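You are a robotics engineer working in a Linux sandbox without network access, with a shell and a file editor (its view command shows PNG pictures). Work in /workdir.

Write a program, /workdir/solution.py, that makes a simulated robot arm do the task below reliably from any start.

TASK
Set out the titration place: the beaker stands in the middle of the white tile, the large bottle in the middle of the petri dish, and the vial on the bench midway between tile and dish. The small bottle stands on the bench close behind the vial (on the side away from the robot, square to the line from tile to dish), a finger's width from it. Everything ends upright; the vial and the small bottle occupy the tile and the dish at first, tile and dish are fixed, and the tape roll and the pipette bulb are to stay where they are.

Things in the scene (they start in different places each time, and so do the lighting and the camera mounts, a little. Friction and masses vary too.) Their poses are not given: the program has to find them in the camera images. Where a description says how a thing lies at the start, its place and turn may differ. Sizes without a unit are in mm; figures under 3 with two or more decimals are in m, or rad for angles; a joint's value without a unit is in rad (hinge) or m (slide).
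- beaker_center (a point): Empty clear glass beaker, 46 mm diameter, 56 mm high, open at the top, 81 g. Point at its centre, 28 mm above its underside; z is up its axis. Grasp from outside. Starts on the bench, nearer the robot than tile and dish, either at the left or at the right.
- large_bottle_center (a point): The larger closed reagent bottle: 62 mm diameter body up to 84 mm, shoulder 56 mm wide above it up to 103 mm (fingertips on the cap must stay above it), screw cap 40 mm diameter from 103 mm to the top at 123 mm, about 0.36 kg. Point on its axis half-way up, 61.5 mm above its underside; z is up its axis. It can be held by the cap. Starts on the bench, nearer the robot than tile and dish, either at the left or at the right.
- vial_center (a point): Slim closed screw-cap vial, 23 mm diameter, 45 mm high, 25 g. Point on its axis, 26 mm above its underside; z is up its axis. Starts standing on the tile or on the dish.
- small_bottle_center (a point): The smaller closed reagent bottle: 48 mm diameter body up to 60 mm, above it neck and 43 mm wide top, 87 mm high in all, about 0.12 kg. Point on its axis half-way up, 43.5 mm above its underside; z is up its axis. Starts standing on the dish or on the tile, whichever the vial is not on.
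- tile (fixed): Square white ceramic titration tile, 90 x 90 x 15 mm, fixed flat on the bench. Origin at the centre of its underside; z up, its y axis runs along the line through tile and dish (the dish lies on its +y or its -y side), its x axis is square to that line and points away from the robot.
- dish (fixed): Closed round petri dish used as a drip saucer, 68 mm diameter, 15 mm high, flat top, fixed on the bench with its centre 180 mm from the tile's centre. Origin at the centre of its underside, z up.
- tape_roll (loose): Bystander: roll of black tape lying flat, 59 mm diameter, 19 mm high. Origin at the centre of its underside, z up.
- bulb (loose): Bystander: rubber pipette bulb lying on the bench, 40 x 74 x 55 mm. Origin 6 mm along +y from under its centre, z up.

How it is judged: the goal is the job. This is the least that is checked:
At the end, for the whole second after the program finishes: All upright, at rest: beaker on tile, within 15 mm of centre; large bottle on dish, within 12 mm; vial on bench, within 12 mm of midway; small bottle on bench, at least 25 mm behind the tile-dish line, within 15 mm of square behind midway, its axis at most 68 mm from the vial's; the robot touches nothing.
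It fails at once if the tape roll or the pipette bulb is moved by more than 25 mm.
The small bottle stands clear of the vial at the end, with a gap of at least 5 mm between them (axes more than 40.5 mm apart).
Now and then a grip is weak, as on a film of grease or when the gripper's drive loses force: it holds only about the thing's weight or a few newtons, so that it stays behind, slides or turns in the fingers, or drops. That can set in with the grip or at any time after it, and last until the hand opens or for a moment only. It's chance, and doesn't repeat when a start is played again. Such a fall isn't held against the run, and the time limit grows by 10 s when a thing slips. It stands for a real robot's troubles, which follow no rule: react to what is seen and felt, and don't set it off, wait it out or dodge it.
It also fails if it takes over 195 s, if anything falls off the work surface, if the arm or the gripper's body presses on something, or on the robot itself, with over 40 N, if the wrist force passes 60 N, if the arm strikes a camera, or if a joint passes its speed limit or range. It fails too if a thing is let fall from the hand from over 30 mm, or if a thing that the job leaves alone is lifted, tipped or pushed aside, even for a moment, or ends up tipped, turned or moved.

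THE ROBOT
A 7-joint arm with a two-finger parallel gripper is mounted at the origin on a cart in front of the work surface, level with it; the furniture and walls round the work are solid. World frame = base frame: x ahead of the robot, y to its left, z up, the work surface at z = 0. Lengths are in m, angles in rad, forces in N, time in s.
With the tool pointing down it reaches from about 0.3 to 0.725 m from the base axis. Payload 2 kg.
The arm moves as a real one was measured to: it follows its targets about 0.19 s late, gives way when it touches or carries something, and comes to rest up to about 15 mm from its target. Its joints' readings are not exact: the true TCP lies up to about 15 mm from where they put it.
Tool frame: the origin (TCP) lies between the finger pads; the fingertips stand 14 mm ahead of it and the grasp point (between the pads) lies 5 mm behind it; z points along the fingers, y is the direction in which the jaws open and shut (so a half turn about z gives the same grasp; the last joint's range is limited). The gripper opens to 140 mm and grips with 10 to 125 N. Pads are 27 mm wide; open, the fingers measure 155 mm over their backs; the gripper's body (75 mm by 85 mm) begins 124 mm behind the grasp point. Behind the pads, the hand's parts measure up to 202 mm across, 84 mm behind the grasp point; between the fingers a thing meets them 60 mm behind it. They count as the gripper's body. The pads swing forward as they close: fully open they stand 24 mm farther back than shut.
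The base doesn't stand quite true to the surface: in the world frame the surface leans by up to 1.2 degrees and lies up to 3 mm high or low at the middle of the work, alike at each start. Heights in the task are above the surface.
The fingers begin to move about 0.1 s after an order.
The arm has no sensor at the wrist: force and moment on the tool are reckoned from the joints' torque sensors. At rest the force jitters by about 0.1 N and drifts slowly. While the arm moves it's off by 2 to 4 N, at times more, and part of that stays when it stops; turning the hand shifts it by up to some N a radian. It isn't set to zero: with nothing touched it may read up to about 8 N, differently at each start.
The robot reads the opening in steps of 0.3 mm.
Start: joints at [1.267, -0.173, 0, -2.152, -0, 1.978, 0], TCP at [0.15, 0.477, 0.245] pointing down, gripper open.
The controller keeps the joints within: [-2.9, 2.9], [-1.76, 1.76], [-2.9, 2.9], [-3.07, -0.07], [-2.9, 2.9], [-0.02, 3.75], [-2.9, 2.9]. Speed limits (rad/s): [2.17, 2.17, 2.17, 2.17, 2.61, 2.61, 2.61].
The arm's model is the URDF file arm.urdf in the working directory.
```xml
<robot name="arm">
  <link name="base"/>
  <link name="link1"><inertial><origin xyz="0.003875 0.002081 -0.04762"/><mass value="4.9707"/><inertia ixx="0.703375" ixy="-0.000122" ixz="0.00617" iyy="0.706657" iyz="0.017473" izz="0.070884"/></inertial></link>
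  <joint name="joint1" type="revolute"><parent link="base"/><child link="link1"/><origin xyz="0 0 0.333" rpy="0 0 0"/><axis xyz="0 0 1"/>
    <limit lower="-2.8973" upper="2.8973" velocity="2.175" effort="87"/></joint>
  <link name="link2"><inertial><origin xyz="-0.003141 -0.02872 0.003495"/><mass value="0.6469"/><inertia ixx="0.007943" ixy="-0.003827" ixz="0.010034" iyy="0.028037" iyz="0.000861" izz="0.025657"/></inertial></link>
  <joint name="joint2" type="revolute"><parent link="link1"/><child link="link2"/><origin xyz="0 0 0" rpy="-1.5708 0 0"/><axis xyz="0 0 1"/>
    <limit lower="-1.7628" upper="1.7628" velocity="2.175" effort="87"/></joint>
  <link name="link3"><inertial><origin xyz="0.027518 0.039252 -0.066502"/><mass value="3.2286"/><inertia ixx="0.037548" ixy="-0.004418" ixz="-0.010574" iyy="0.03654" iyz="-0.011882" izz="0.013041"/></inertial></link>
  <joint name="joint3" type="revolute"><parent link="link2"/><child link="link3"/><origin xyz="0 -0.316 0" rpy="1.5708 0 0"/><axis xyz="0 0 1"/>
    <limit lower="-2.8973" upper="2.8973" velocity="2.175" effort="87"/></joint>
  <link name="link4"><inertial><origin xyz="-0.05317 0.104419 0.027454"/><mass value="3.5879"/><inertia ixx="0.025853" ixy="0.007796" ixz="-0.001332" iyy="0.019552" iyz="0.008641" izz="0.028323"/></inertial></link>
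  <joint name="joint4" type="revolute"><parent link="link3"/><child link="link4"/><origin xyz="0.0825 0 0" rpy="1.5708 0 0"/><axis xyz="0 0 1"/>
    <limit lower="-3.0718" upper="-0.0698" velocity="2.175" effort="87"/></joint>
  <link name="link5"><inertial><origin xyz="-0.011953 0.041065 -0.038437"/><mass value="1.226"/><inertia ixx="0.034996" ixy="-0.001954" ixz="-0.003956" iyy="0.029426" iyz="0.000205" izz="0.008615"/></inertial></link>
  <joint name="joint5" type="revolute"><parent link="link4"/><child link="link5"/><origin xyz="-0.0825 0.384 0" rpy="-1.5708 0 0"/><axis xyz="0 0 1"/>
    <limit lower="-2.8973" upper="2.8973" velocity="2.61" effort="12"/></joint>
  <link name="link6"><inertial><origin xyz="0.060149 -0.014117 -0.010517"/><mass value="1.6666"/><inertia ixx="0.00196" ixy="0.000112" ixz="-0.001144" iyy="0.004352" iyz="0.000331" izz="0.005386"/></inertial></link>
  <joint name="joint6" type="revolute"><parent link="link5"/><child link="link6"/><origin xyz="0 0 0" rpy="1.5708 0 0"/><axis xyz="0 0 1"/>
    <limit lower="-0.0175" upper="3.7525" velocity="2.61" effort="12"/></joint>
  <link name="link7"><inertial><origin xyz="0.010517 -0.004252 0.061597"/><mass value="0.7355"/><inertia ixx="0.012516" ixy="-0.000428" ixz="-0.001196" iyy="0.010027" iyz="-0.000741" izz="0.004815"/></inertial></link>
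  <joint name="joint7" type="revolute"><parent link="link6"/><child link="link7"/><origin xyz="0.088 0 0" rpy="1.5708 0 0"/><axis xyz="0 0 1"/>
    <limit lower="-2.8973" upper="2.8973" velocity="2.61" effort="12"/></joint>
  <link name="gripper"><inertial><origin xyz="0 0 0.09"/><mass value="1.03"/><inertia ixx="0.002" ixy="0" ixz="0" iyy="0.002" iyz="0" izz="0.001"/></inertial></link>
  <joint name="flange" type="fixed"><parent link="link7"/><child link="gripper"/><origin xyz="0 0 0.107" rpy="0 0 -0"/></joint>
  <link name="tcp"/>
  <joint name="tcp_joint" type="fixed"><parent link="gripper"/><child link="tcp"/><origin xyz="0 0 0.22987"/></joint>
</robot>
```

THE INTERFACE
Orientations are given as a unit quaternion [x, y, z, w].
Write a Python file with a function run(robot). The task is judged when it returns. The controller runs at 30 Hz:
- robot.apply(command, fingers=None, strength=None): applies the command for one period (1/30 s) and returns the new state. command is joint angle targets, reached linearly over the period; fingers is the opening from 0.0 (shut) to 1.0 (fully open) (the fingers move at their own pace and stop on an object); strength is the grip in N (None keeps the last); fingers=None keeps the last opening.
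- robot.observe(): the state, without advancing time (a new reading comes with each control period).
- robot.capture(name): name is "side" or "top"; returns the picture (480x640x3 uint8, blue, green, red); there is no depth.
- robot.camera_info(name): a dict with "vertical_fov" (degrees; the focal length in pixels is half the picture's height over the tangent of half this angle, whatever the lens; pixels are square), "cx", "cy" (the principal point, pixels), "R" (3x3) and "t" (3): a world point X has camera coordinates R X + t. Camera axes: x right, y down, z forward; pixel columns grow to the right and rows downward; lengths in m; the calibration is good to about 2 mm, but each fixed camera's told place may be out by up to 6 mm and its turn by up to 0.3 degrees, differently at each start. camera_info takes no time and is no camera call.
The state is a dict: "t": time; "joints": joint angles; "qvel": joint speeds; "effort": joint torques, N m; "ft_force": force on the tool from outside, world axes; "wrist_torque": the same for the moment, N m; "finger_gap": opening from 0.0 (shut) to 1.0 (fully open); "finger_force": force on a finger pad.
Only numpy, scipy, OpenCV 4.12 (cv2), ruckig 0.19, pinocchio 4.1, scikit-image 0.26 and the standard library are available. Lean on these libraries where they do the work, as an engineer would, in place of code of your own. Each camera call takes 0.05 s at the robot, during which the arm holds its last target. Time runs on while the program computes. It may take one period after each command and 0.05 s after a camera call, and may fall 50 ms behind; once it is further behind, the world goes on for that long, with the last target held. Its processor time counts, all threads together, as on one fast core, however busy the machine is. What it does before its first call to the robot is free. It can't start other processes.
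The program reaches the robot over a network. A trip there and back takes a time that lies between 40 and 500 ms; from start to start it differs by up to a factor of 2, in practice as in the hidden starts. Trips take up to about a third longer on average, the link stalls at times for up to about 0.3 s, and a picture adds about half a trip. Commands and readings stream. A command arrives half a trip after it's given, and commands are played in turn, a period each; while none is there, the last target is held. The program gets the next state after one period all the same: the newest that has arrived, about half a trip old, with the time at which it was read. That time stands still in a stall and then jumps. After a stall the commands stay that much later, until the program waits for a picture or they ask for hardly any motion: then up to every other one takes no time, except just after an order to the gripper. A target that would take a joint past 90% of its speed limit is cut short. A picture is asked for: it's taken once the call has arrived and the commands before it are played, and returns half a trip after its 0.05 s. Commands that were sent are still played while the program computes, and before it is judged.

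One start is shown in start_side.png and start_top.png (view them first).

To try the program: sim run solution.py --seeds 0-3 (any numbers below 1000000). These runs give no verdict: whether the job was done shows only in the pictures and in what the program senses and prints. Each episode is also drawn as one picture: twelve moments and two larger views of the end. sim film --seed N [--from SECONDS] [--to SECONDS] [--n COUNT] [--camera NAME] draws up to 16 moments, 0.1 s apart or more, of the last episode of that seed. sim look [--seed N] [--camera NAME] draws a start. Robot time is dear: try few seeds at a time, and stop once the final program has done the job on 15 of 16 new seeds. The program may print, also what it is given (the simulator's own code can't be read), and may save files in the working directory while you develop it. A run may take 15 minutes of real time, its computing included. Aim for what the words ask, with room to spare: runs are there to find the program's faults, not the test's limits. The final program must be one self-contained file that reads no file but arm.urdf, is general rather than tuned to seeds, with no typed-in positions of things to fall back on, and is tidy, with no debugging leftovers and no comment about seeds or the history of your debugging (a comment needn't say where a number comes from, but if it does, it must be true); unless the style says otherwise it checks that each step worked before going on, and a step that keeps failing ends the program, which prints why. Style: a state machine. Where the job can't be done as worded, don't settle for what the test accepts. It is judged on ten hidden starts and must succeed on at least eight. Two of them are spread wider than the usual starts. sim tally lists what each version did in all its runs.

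View /workdir/start_side.png

View /workdir/start_top.png

```bash
cd /workdir; ls -la; sim --help; sim run --help; sim look --help; sim film --help; nproc; python3 -V
```

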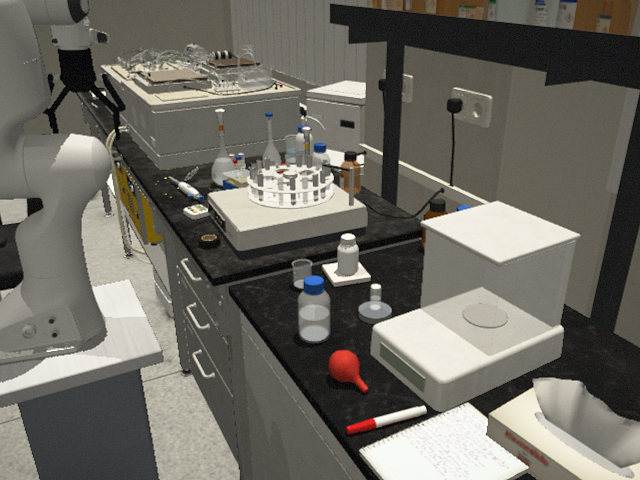

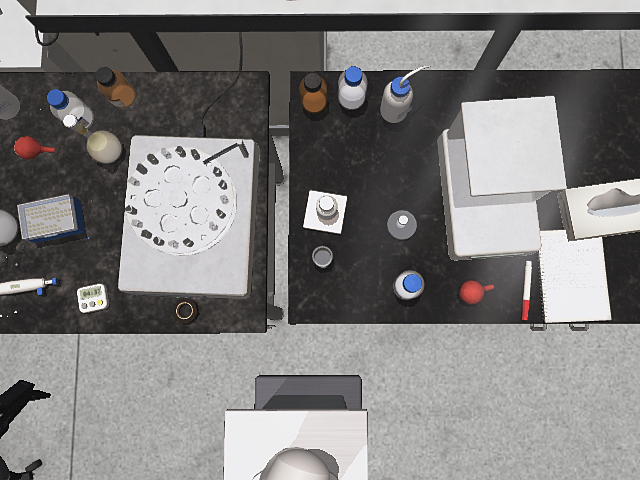

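```text
total 1012
drwxr-xr-x  3 agent agent   4096 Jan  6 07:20 .
drwxr-xr-x 23 root  root    4096 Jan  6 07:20 ..
-rw-r--r--  1 agent agent   3564 Jan  1  1970 arm.urdf
drwxr-xr-x  2 agent agent   4096 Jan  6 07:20 pics
-rw-r--r--  1 agent agent 542714 Jan  1  1970 start_side.png
-rw-r--r--  1 agent agent 472834 Jan  1  1970 start_top.png
usage: sim [-h] {run,look,film,tally} ...

positional arguments:
  {run,look,film,tally}

options:
  -h, --help            show this help message and exit
usage: sim run [-h] [--seeds SEEDS] [--film] program

positional arguments:
  program

options:
  -h, --help     show this help message and exit
  --seeds SEEDS
  --film
usage: sim look [-h] [--seed SEED] [--camera CAMERA]

options:
  -h, --help       show this help message and exit
  --seed SEED
  --camera CAMERA
usage: sim film [-h] [--seed SEED] [--from START] [--to STOP] [--n N]
                [--camera CAMERA]

options:
  -h, --help       show this help message and exit
  --seed SEED
  --from START
  --to STOP
  --n N
  --camera CAMERA
4
Python 3.13.15
```

```bash
cd /workdir; for s in 1 2; do sim look --seed $s; done; sim look --seed 3 --camera top; ls -la pics; sim tally
```

```text
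picture: /workdir/pics/look_1.png
picture: /workdir/pics/look_2.png
picture: /workdir/pics/look_3.png
total 1532
drwxr-xr-x 2 agent agent   4096 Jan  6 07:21 .
drwxr-xr-x 3 agent agent   4096 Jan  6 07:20 ..
-rw-r--r-- 1 agent agent 538578 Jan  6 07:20 look_1.png
-rw-r--r-- 1 agent agent 536032 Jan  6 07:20 look_2.png
-rw-r--r-- 1 agent agent 481312 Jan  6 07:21 look_3.png
no runs yet
```

View /workdir/pics/look_1.png

View /workdir/pics/look_3.png

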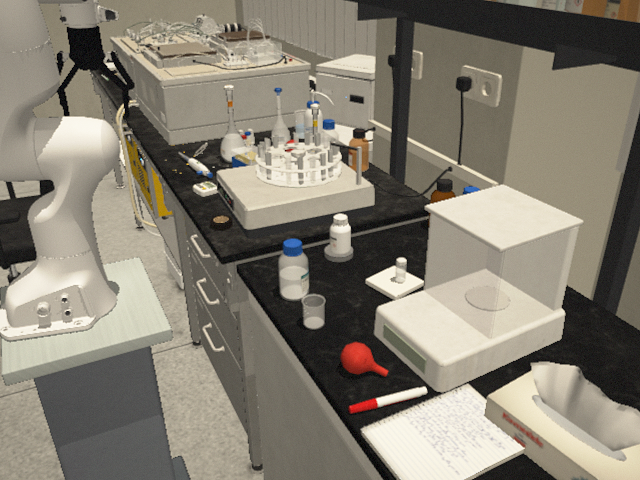

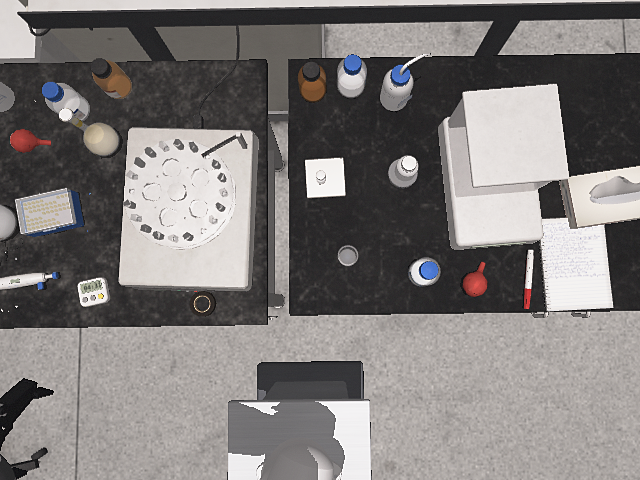

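```bash
cd /workdir; mkdir -p data dev; cat > dev/cap.py <<'E'
import numpy as np, pickle, os, time, glob
def run(robot):
    d={}
    s=robot.observe()
    for n in ('top','side'):
        d[n]=robot.capture(n); d[n+'_info']=robot.camera_info(n)
        d[n+'2']=robot.capture(n)
    d['s']=robot.observe()
    print(s, d['s']['t'], d['top_info'], d['side_info'])
    k='%.6f'%d['top_info']['t'][0]
    pickle.dump(d,open('/workdir/data/start_%s.pkl'%k,'wb'))
    print('KEY',k)
E
time sim run dev/cap.py --seeds 0-1; ls data
```

```text
seed 0: ran (4.03 s)
  peaks (forces smoothed over 0.04 s; joint_speed as a share of its limit): {'wrist_N': 0.03, 'joint_speed': 0.0}
  printed:
    {'t': 0.0, 'joints': array([ 1.26699546e+00, -1.73915410e-01, -3.37333907e-04, -2.15129186e+00,
           -1.80386467e-07,  1.97847327e+00,  4.18744188e-06]), 'qvel': array([-1.56681949e-03, -3.69906255e-04, -1.27656403e-03, -3.52174889e-05,
            7.23903428e-04,  2.48729284e-03,  3.19346666e-04]), 'effort': array([  1.22482967, -26.77625262,   1.07803818,  24.3119398 ,
             1.08496867,   2.08664566,  -0.11395846]), 'ft_force': array([ 2.23996448,  1.93447352, -3.08901181]), 'wrist_torque': array([ 0.25708248, -0.51695346, -0.1379919 ]), 'finger_force': 0.0, 'finger_gap': 0.9994285714285712} 2.5167 {'vertical_fov': 43.25123775158913, 'cx': 327.52225945876893, 'cy': 237.4298904388657, 'R': array([[ 0.00261571, -0.99999082,  0.00339304],
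           [-0.99061765, -0.00305478, -0.13662847],
           [ 0.13663759, -0.00300382, -0.99061655]]), 't': array([-0.0642284 ,  0.53294025,  1.31197408])} {'vertical_fov': 44.08218084662154, 'cx': 323.144298503424, 'cy': 248.1932460457985, 'R': array([[ 0.89117286, -0.45355802, -0.00980112],
           [-0.21047573, -0.39422142, -0.89458898],
           [ 0.40188419,  0.79929631, -0.44678238]]), 't': array([-0.4952805 ,  0.13581809,  1.20848578])}
    KEY -0.064228
seed 1: ran (3.35 s)
  peaks (forces smoothed over 0.04 s; joint_speed as a share of its limit): {'wrist_N': 0.03, 'joint_speed': 0.0}
  printed:
    {'t': 0.0, 'joints': array([ 1.26699805e+00, -1.73913034e-01, -3.40949791e-04, -2.15129444e+00,
            5.52046343e-07,  1.97848013e+00, -9.37407395e-07]), 'qvel': array([-0.00133202,  0.00022641,  0.0017869 ,  0.00135387,  0.00092546,
            0.00126848,  0.00077937]), 'effort': array([  0.80431625, -25.32138872,   0.72866903,  24.95895535,
             0.68793517,   3.110064  ,  -0.11377232]), 'ft_force': array([-0.3669005 , -3.53449397, -0.84214956]), 'wrist_torque': array([-0.15305173,  0.04196602, -0.13215855]), 'finger_force': 0.0, 'finger_gap': 0.9994285714285712} 1.8417 {'vertical_fov': 43.25123775158913, 'cx': 327.52225945876893, 'cy': 237.4298904388657, 'R': array([[-0.01928992, -0.99979672,  0.00586631],
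           [-0.99349699,  0.01850919, -0.11234388],
           [ 0.11221246, -0.00799527, -0.99365207]]), 't': array([-0.07064228,  0.5014016 ,  1.31985962])} {'vertical_fov': 44.08218084662154, 'cx': 323.144298503424, 'cy': 248.1932460457985, 'R': array([[ 0.89702874, -0.4419671 ,  0.00212478],
           [-0.20919068, -0.42880431, -0.87884363],
           [ 0.38933108,  0.78790351, -0.47710519]]), 't': array([-0.50318671,  0.11252296,  1.21571719])}
    KEY -0.070642
2 run
start_-0.064228.pkl
start_-0.070642.pkl

real	0m9.200s
user	0m0.043s
sys	0m0.009s
```

```bash
cd /workdir; rm data/*; cat > dev/cap.py <<'E'
import numpy as np, pickle, glob
def run(robot):
    d={}
    for n in ('top','side'):
        d[n]=robot.capture(n); d[n+'_info']=robot.camera_info(n)
    k='%.6f'%d['top_info']['t'][0]
    pickle.dump(d,open('/workdir/data/start_%s.pkl'%k,'wb'))
    print('KEY',k)
E
sim run dev/cap.py --seeds 0-23 > dev/cap.log; python3 - <<'E'
import re,os
t=open('dev/cap.log').read()
for s,k in re.findall(r'seed (\d+): ran.*?KEY (\S+)',t,re.S):
    os.rename('data/start_%s.pkl'%k,'data/s%02d.pkl'%int(s))
E
grep ran dev/cap.log | tr '\n' ' '; python3 - <<'E'
import pickle,cv2,numpy as np
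T=[];S=[]
for i in range(24):
    d=pickle.load(open('data/s%02d.pkl'%i,'rb'))
    T.append(cv2.resize(d['top'][60:340,250:530],None,fx=1.5,fy=1.5,interpolation=cv2.INTER_CUBIC))
    S.append(cv2.resize(d['side'][160:400,220:500],None,fx=1.5,fy=1.5,interpolation=cv2.INTER_CUBIC))
for n,L in (('T',T),('S',S)):
  for h in (0,1):
    cv2.imwrite('dev/%s%d.png'%(n,h),np.vstack([np.hstack(L[h*12+r*4:h*12+r*4+4]) for r in range(3)]))
E
```

View /workdir/dev/T0.png

View /workdir/dev/S0.png

View /workdir/dev/T1.png

View /workdir/dev/S1.png

```text
seed 0: ran (2.7 s) seed 1: ran (2.34 s) seed 2: ran (2.7 s) seed 3: ran (2.12 s) seed 4: ran (2.69 s) seed 5: ran (2.83 s) seed 6: ran (2.27 s) seed 7: ran (2.64 s) seed 8: ran (2.83 s) seed 9: ran (2.23 s) seed 10: ran (2.76 s) seed 11: ran (2.59 s) seed 12: ran (2.26 s) seed 13: ran (2.21 s) seed 14: ran (2.21 s) seed 15: ran (2.53 s) seed 16: ran (2.33 s) seed 17: ran (2.48 s) seed 18: ran (2.5 s) seed 19: ran (2.58 s) seed 20: ran (2.61 s) seed 21: ran (2.34 s) seed 22: ran (2.43 s) seed 23: ran (2.18 s)
```

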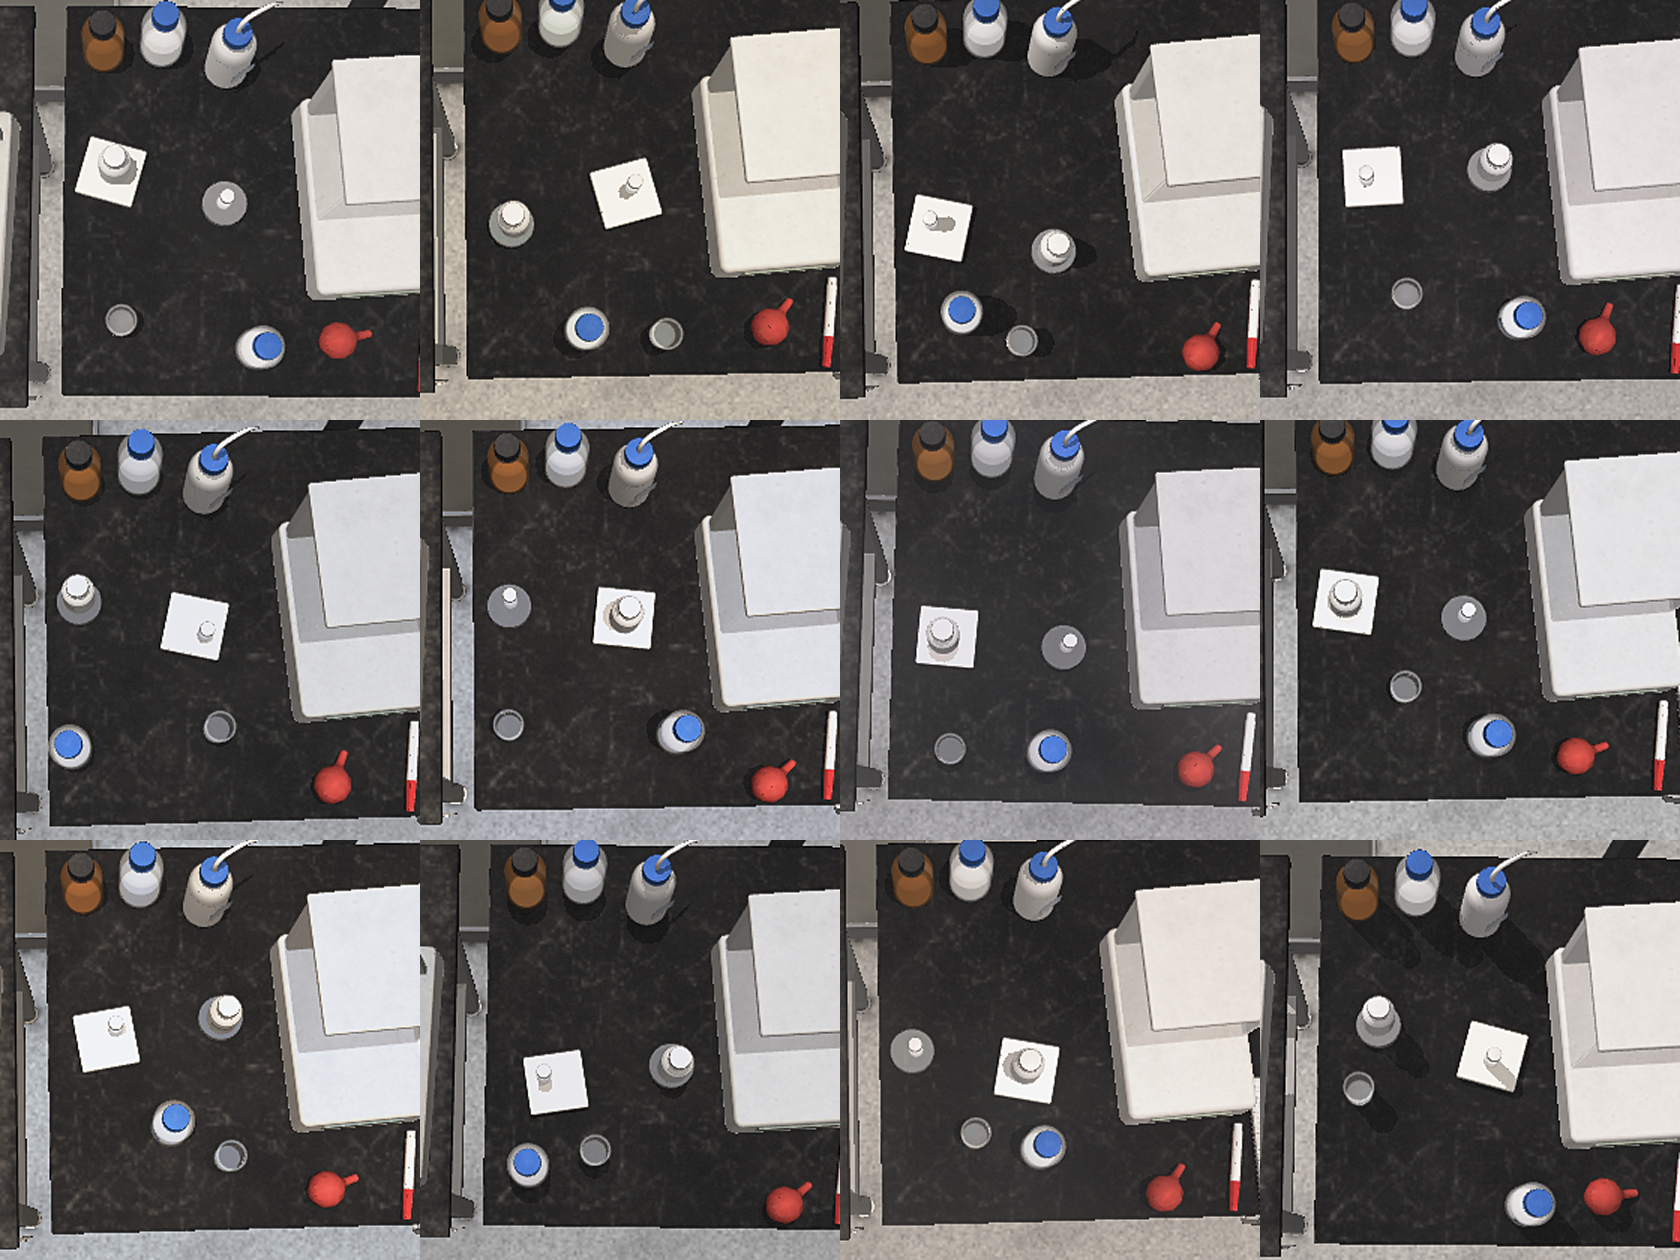

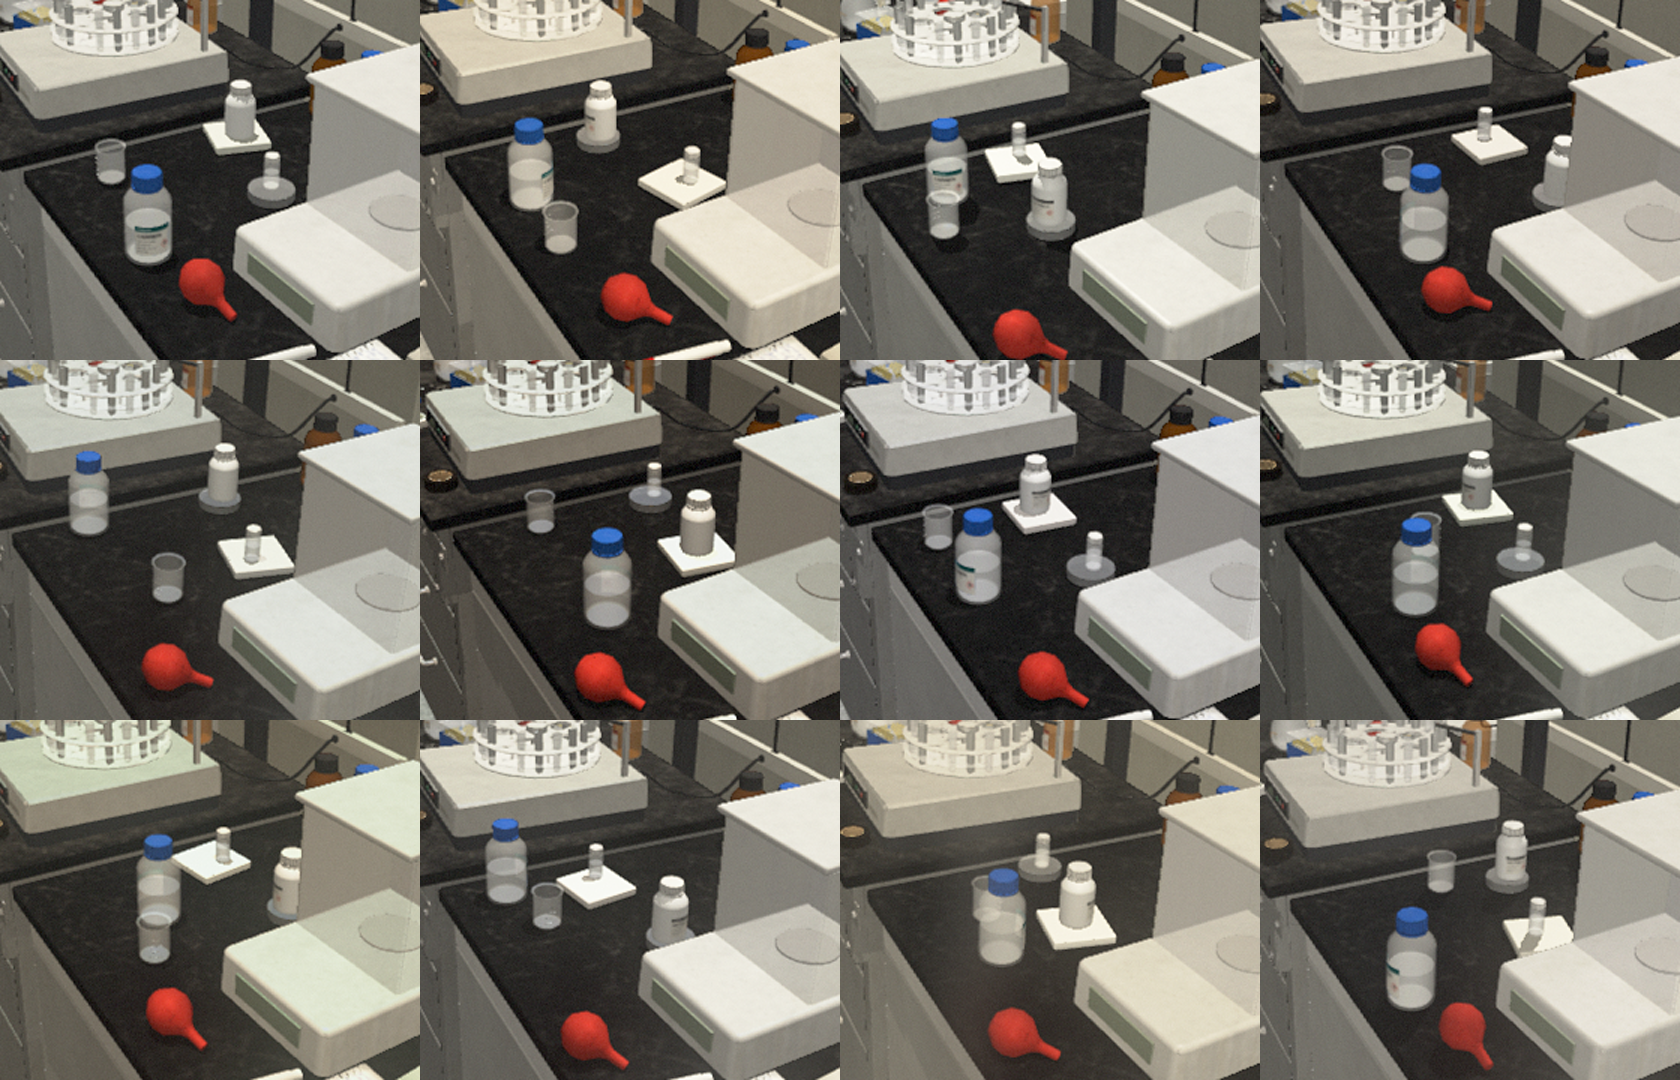

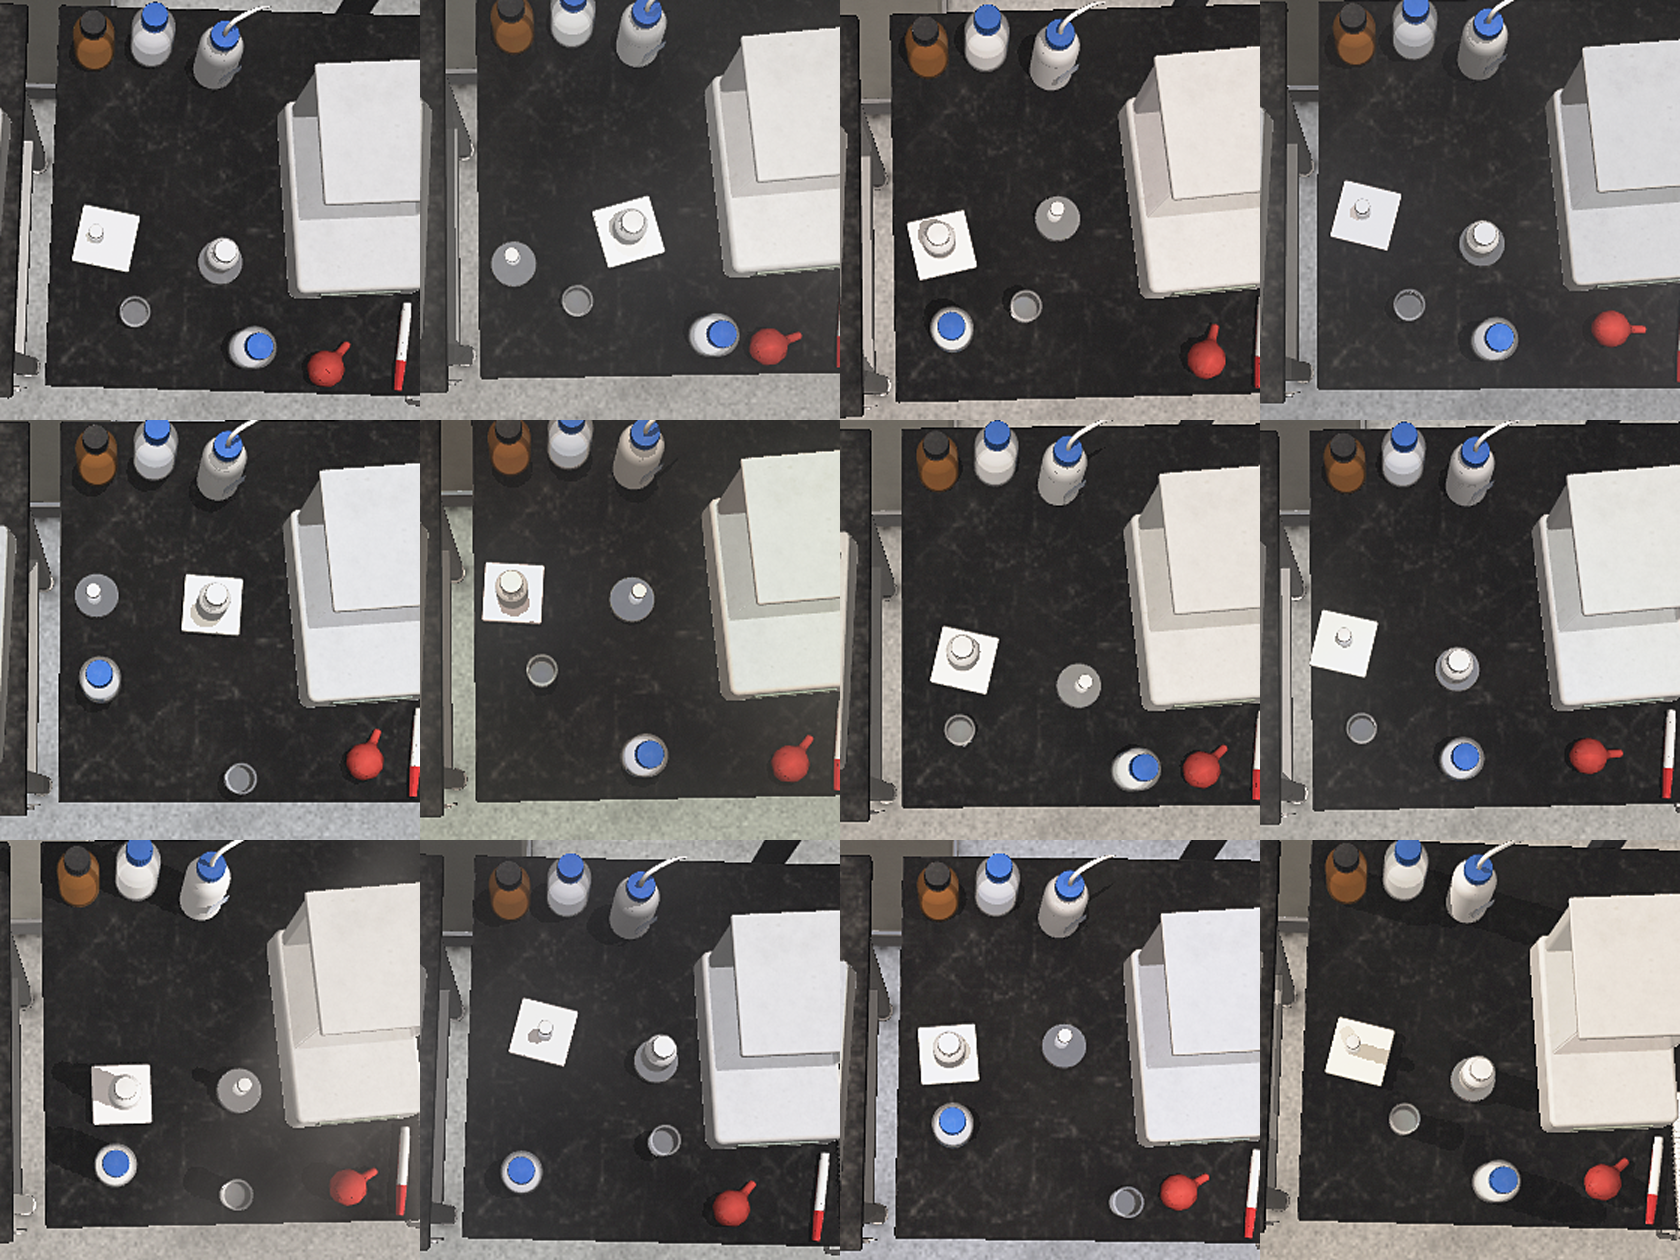

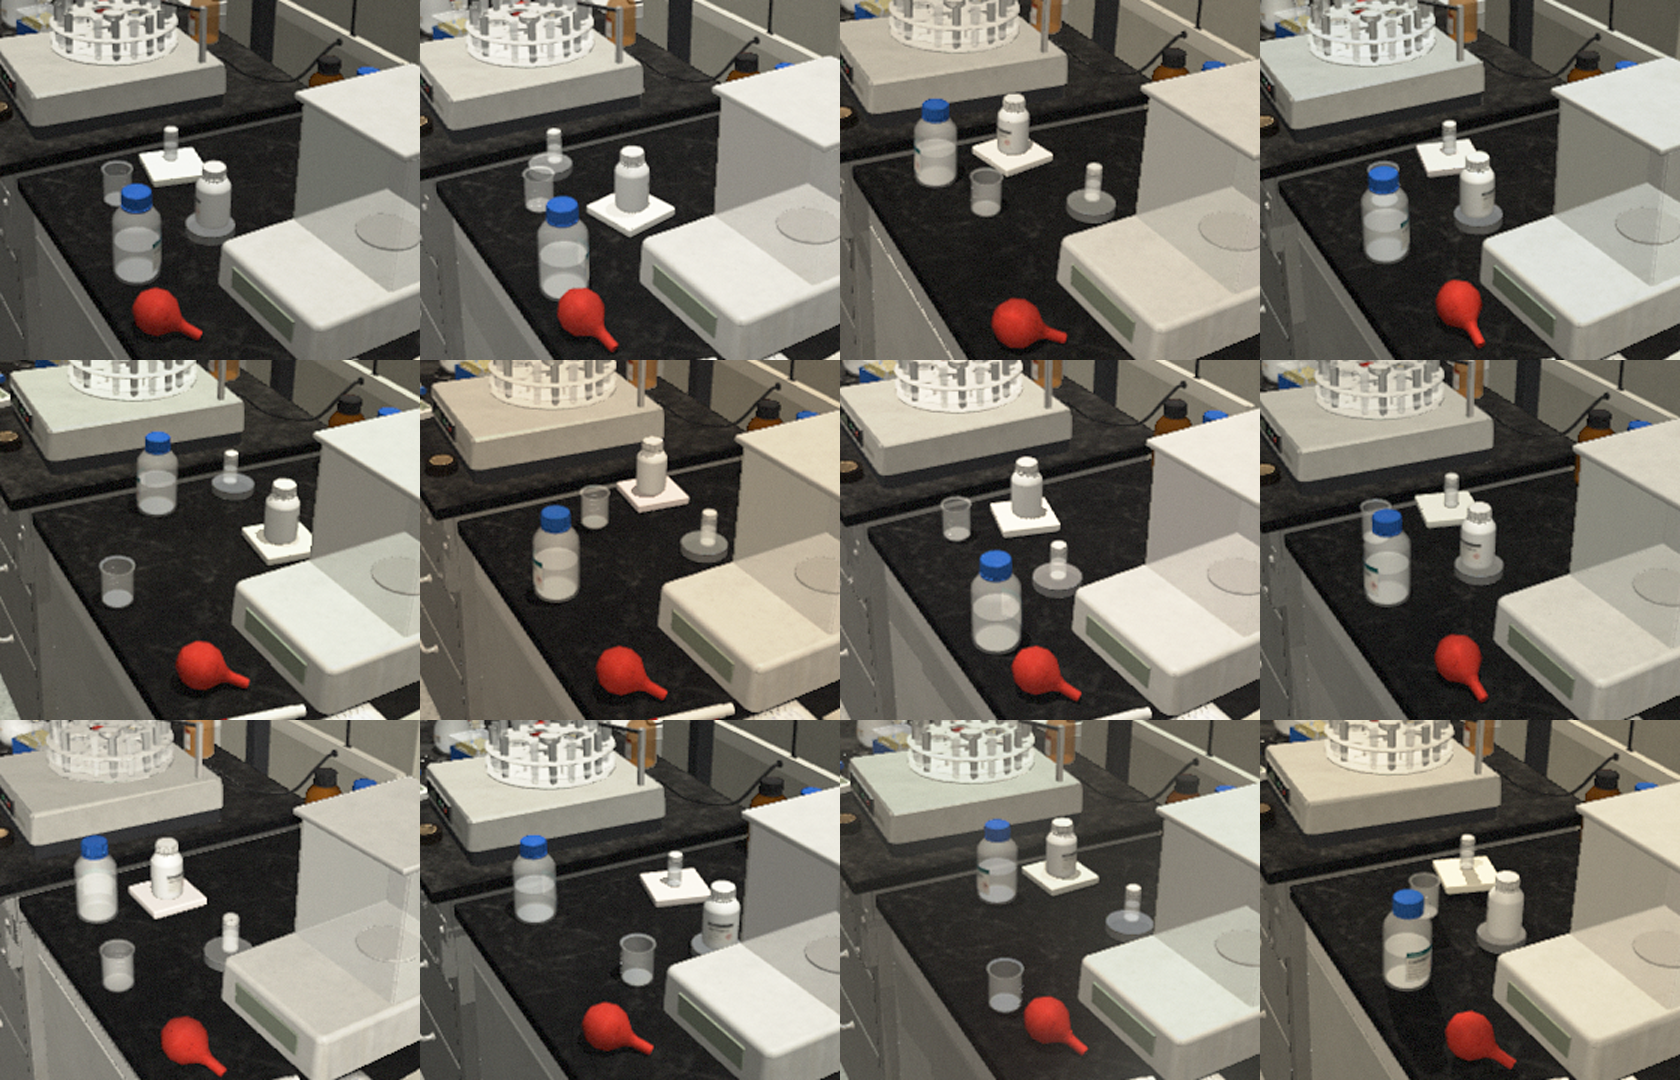

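```bash
cd /workdir; cat > dev/common.py <<'E'
import pickle,cv2,numpy as np
def load(i): return pickle.load(open('/workdir/data/s%02d.pkl'%i,'rb'))
def proj(info,X):
    f=240/np.tan(np.radians(info['vertical_fov'])/2); c=np.asarray(X)@info['R'].T+info['t']
    return c[...,:2]/c[...,2:]*f+[info['cx'],info['cy']]
def ray(info,uv):
    f=240/np.tan(np.radians(info['vertical_fov'])/2)
    return -info['R'].T@info['t'], info['R'].T@np.array([(uv[0]-info['cx'])/f,(uv[1]-info['cy'])/f,1])
def back(info,uv,z):
    o,d=ray(info,uv); return o+d*(z-o[2])/d[2]
def tri(i1,u1,i2,u2):
    o1,d1=ray(i1,u1);o2,d2=ray(i2,u2); s=np.linalg.lstsq(np.c_[d1,-d2],o2-o1,rcond=None)[0]
    return o1+s[0]*d1,o2+s[1]*d2
E
cd dev; python3 - <<'E'
from common import *
d=load(0)
for n in ('top','side'):
    im=cv2.resize(d[n],None,fx=2.5,fy=2.5,interpolation=cv2.INTER_CUBIC)
    I=d[n+'_info']; print(-I['R'].T@I['t'])
    for x in np.arange(0.3,1.0,0.1):
        for y in np.arange(-0.5,0.61,0.1):
            u=(proj(I,[x,y,0])+.5)*2.5; u=tuple(int(v) for v in u)
            cv2.circle(im,u,2,(0,255,0),-1); cv2.putText(im,'%.1f,%.1f'%(x,y),u,0,0.4,(0,255,255))
    cv2.imwrite(n+'g.png',im)
E
```

View /workdir/dev/topg.png

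View /workdir/dev/sideg.png

```text
[ 0.34884306 -0.05865885  1.37269598]
[-0.01570438 -1.13703427  0.65657722]
```

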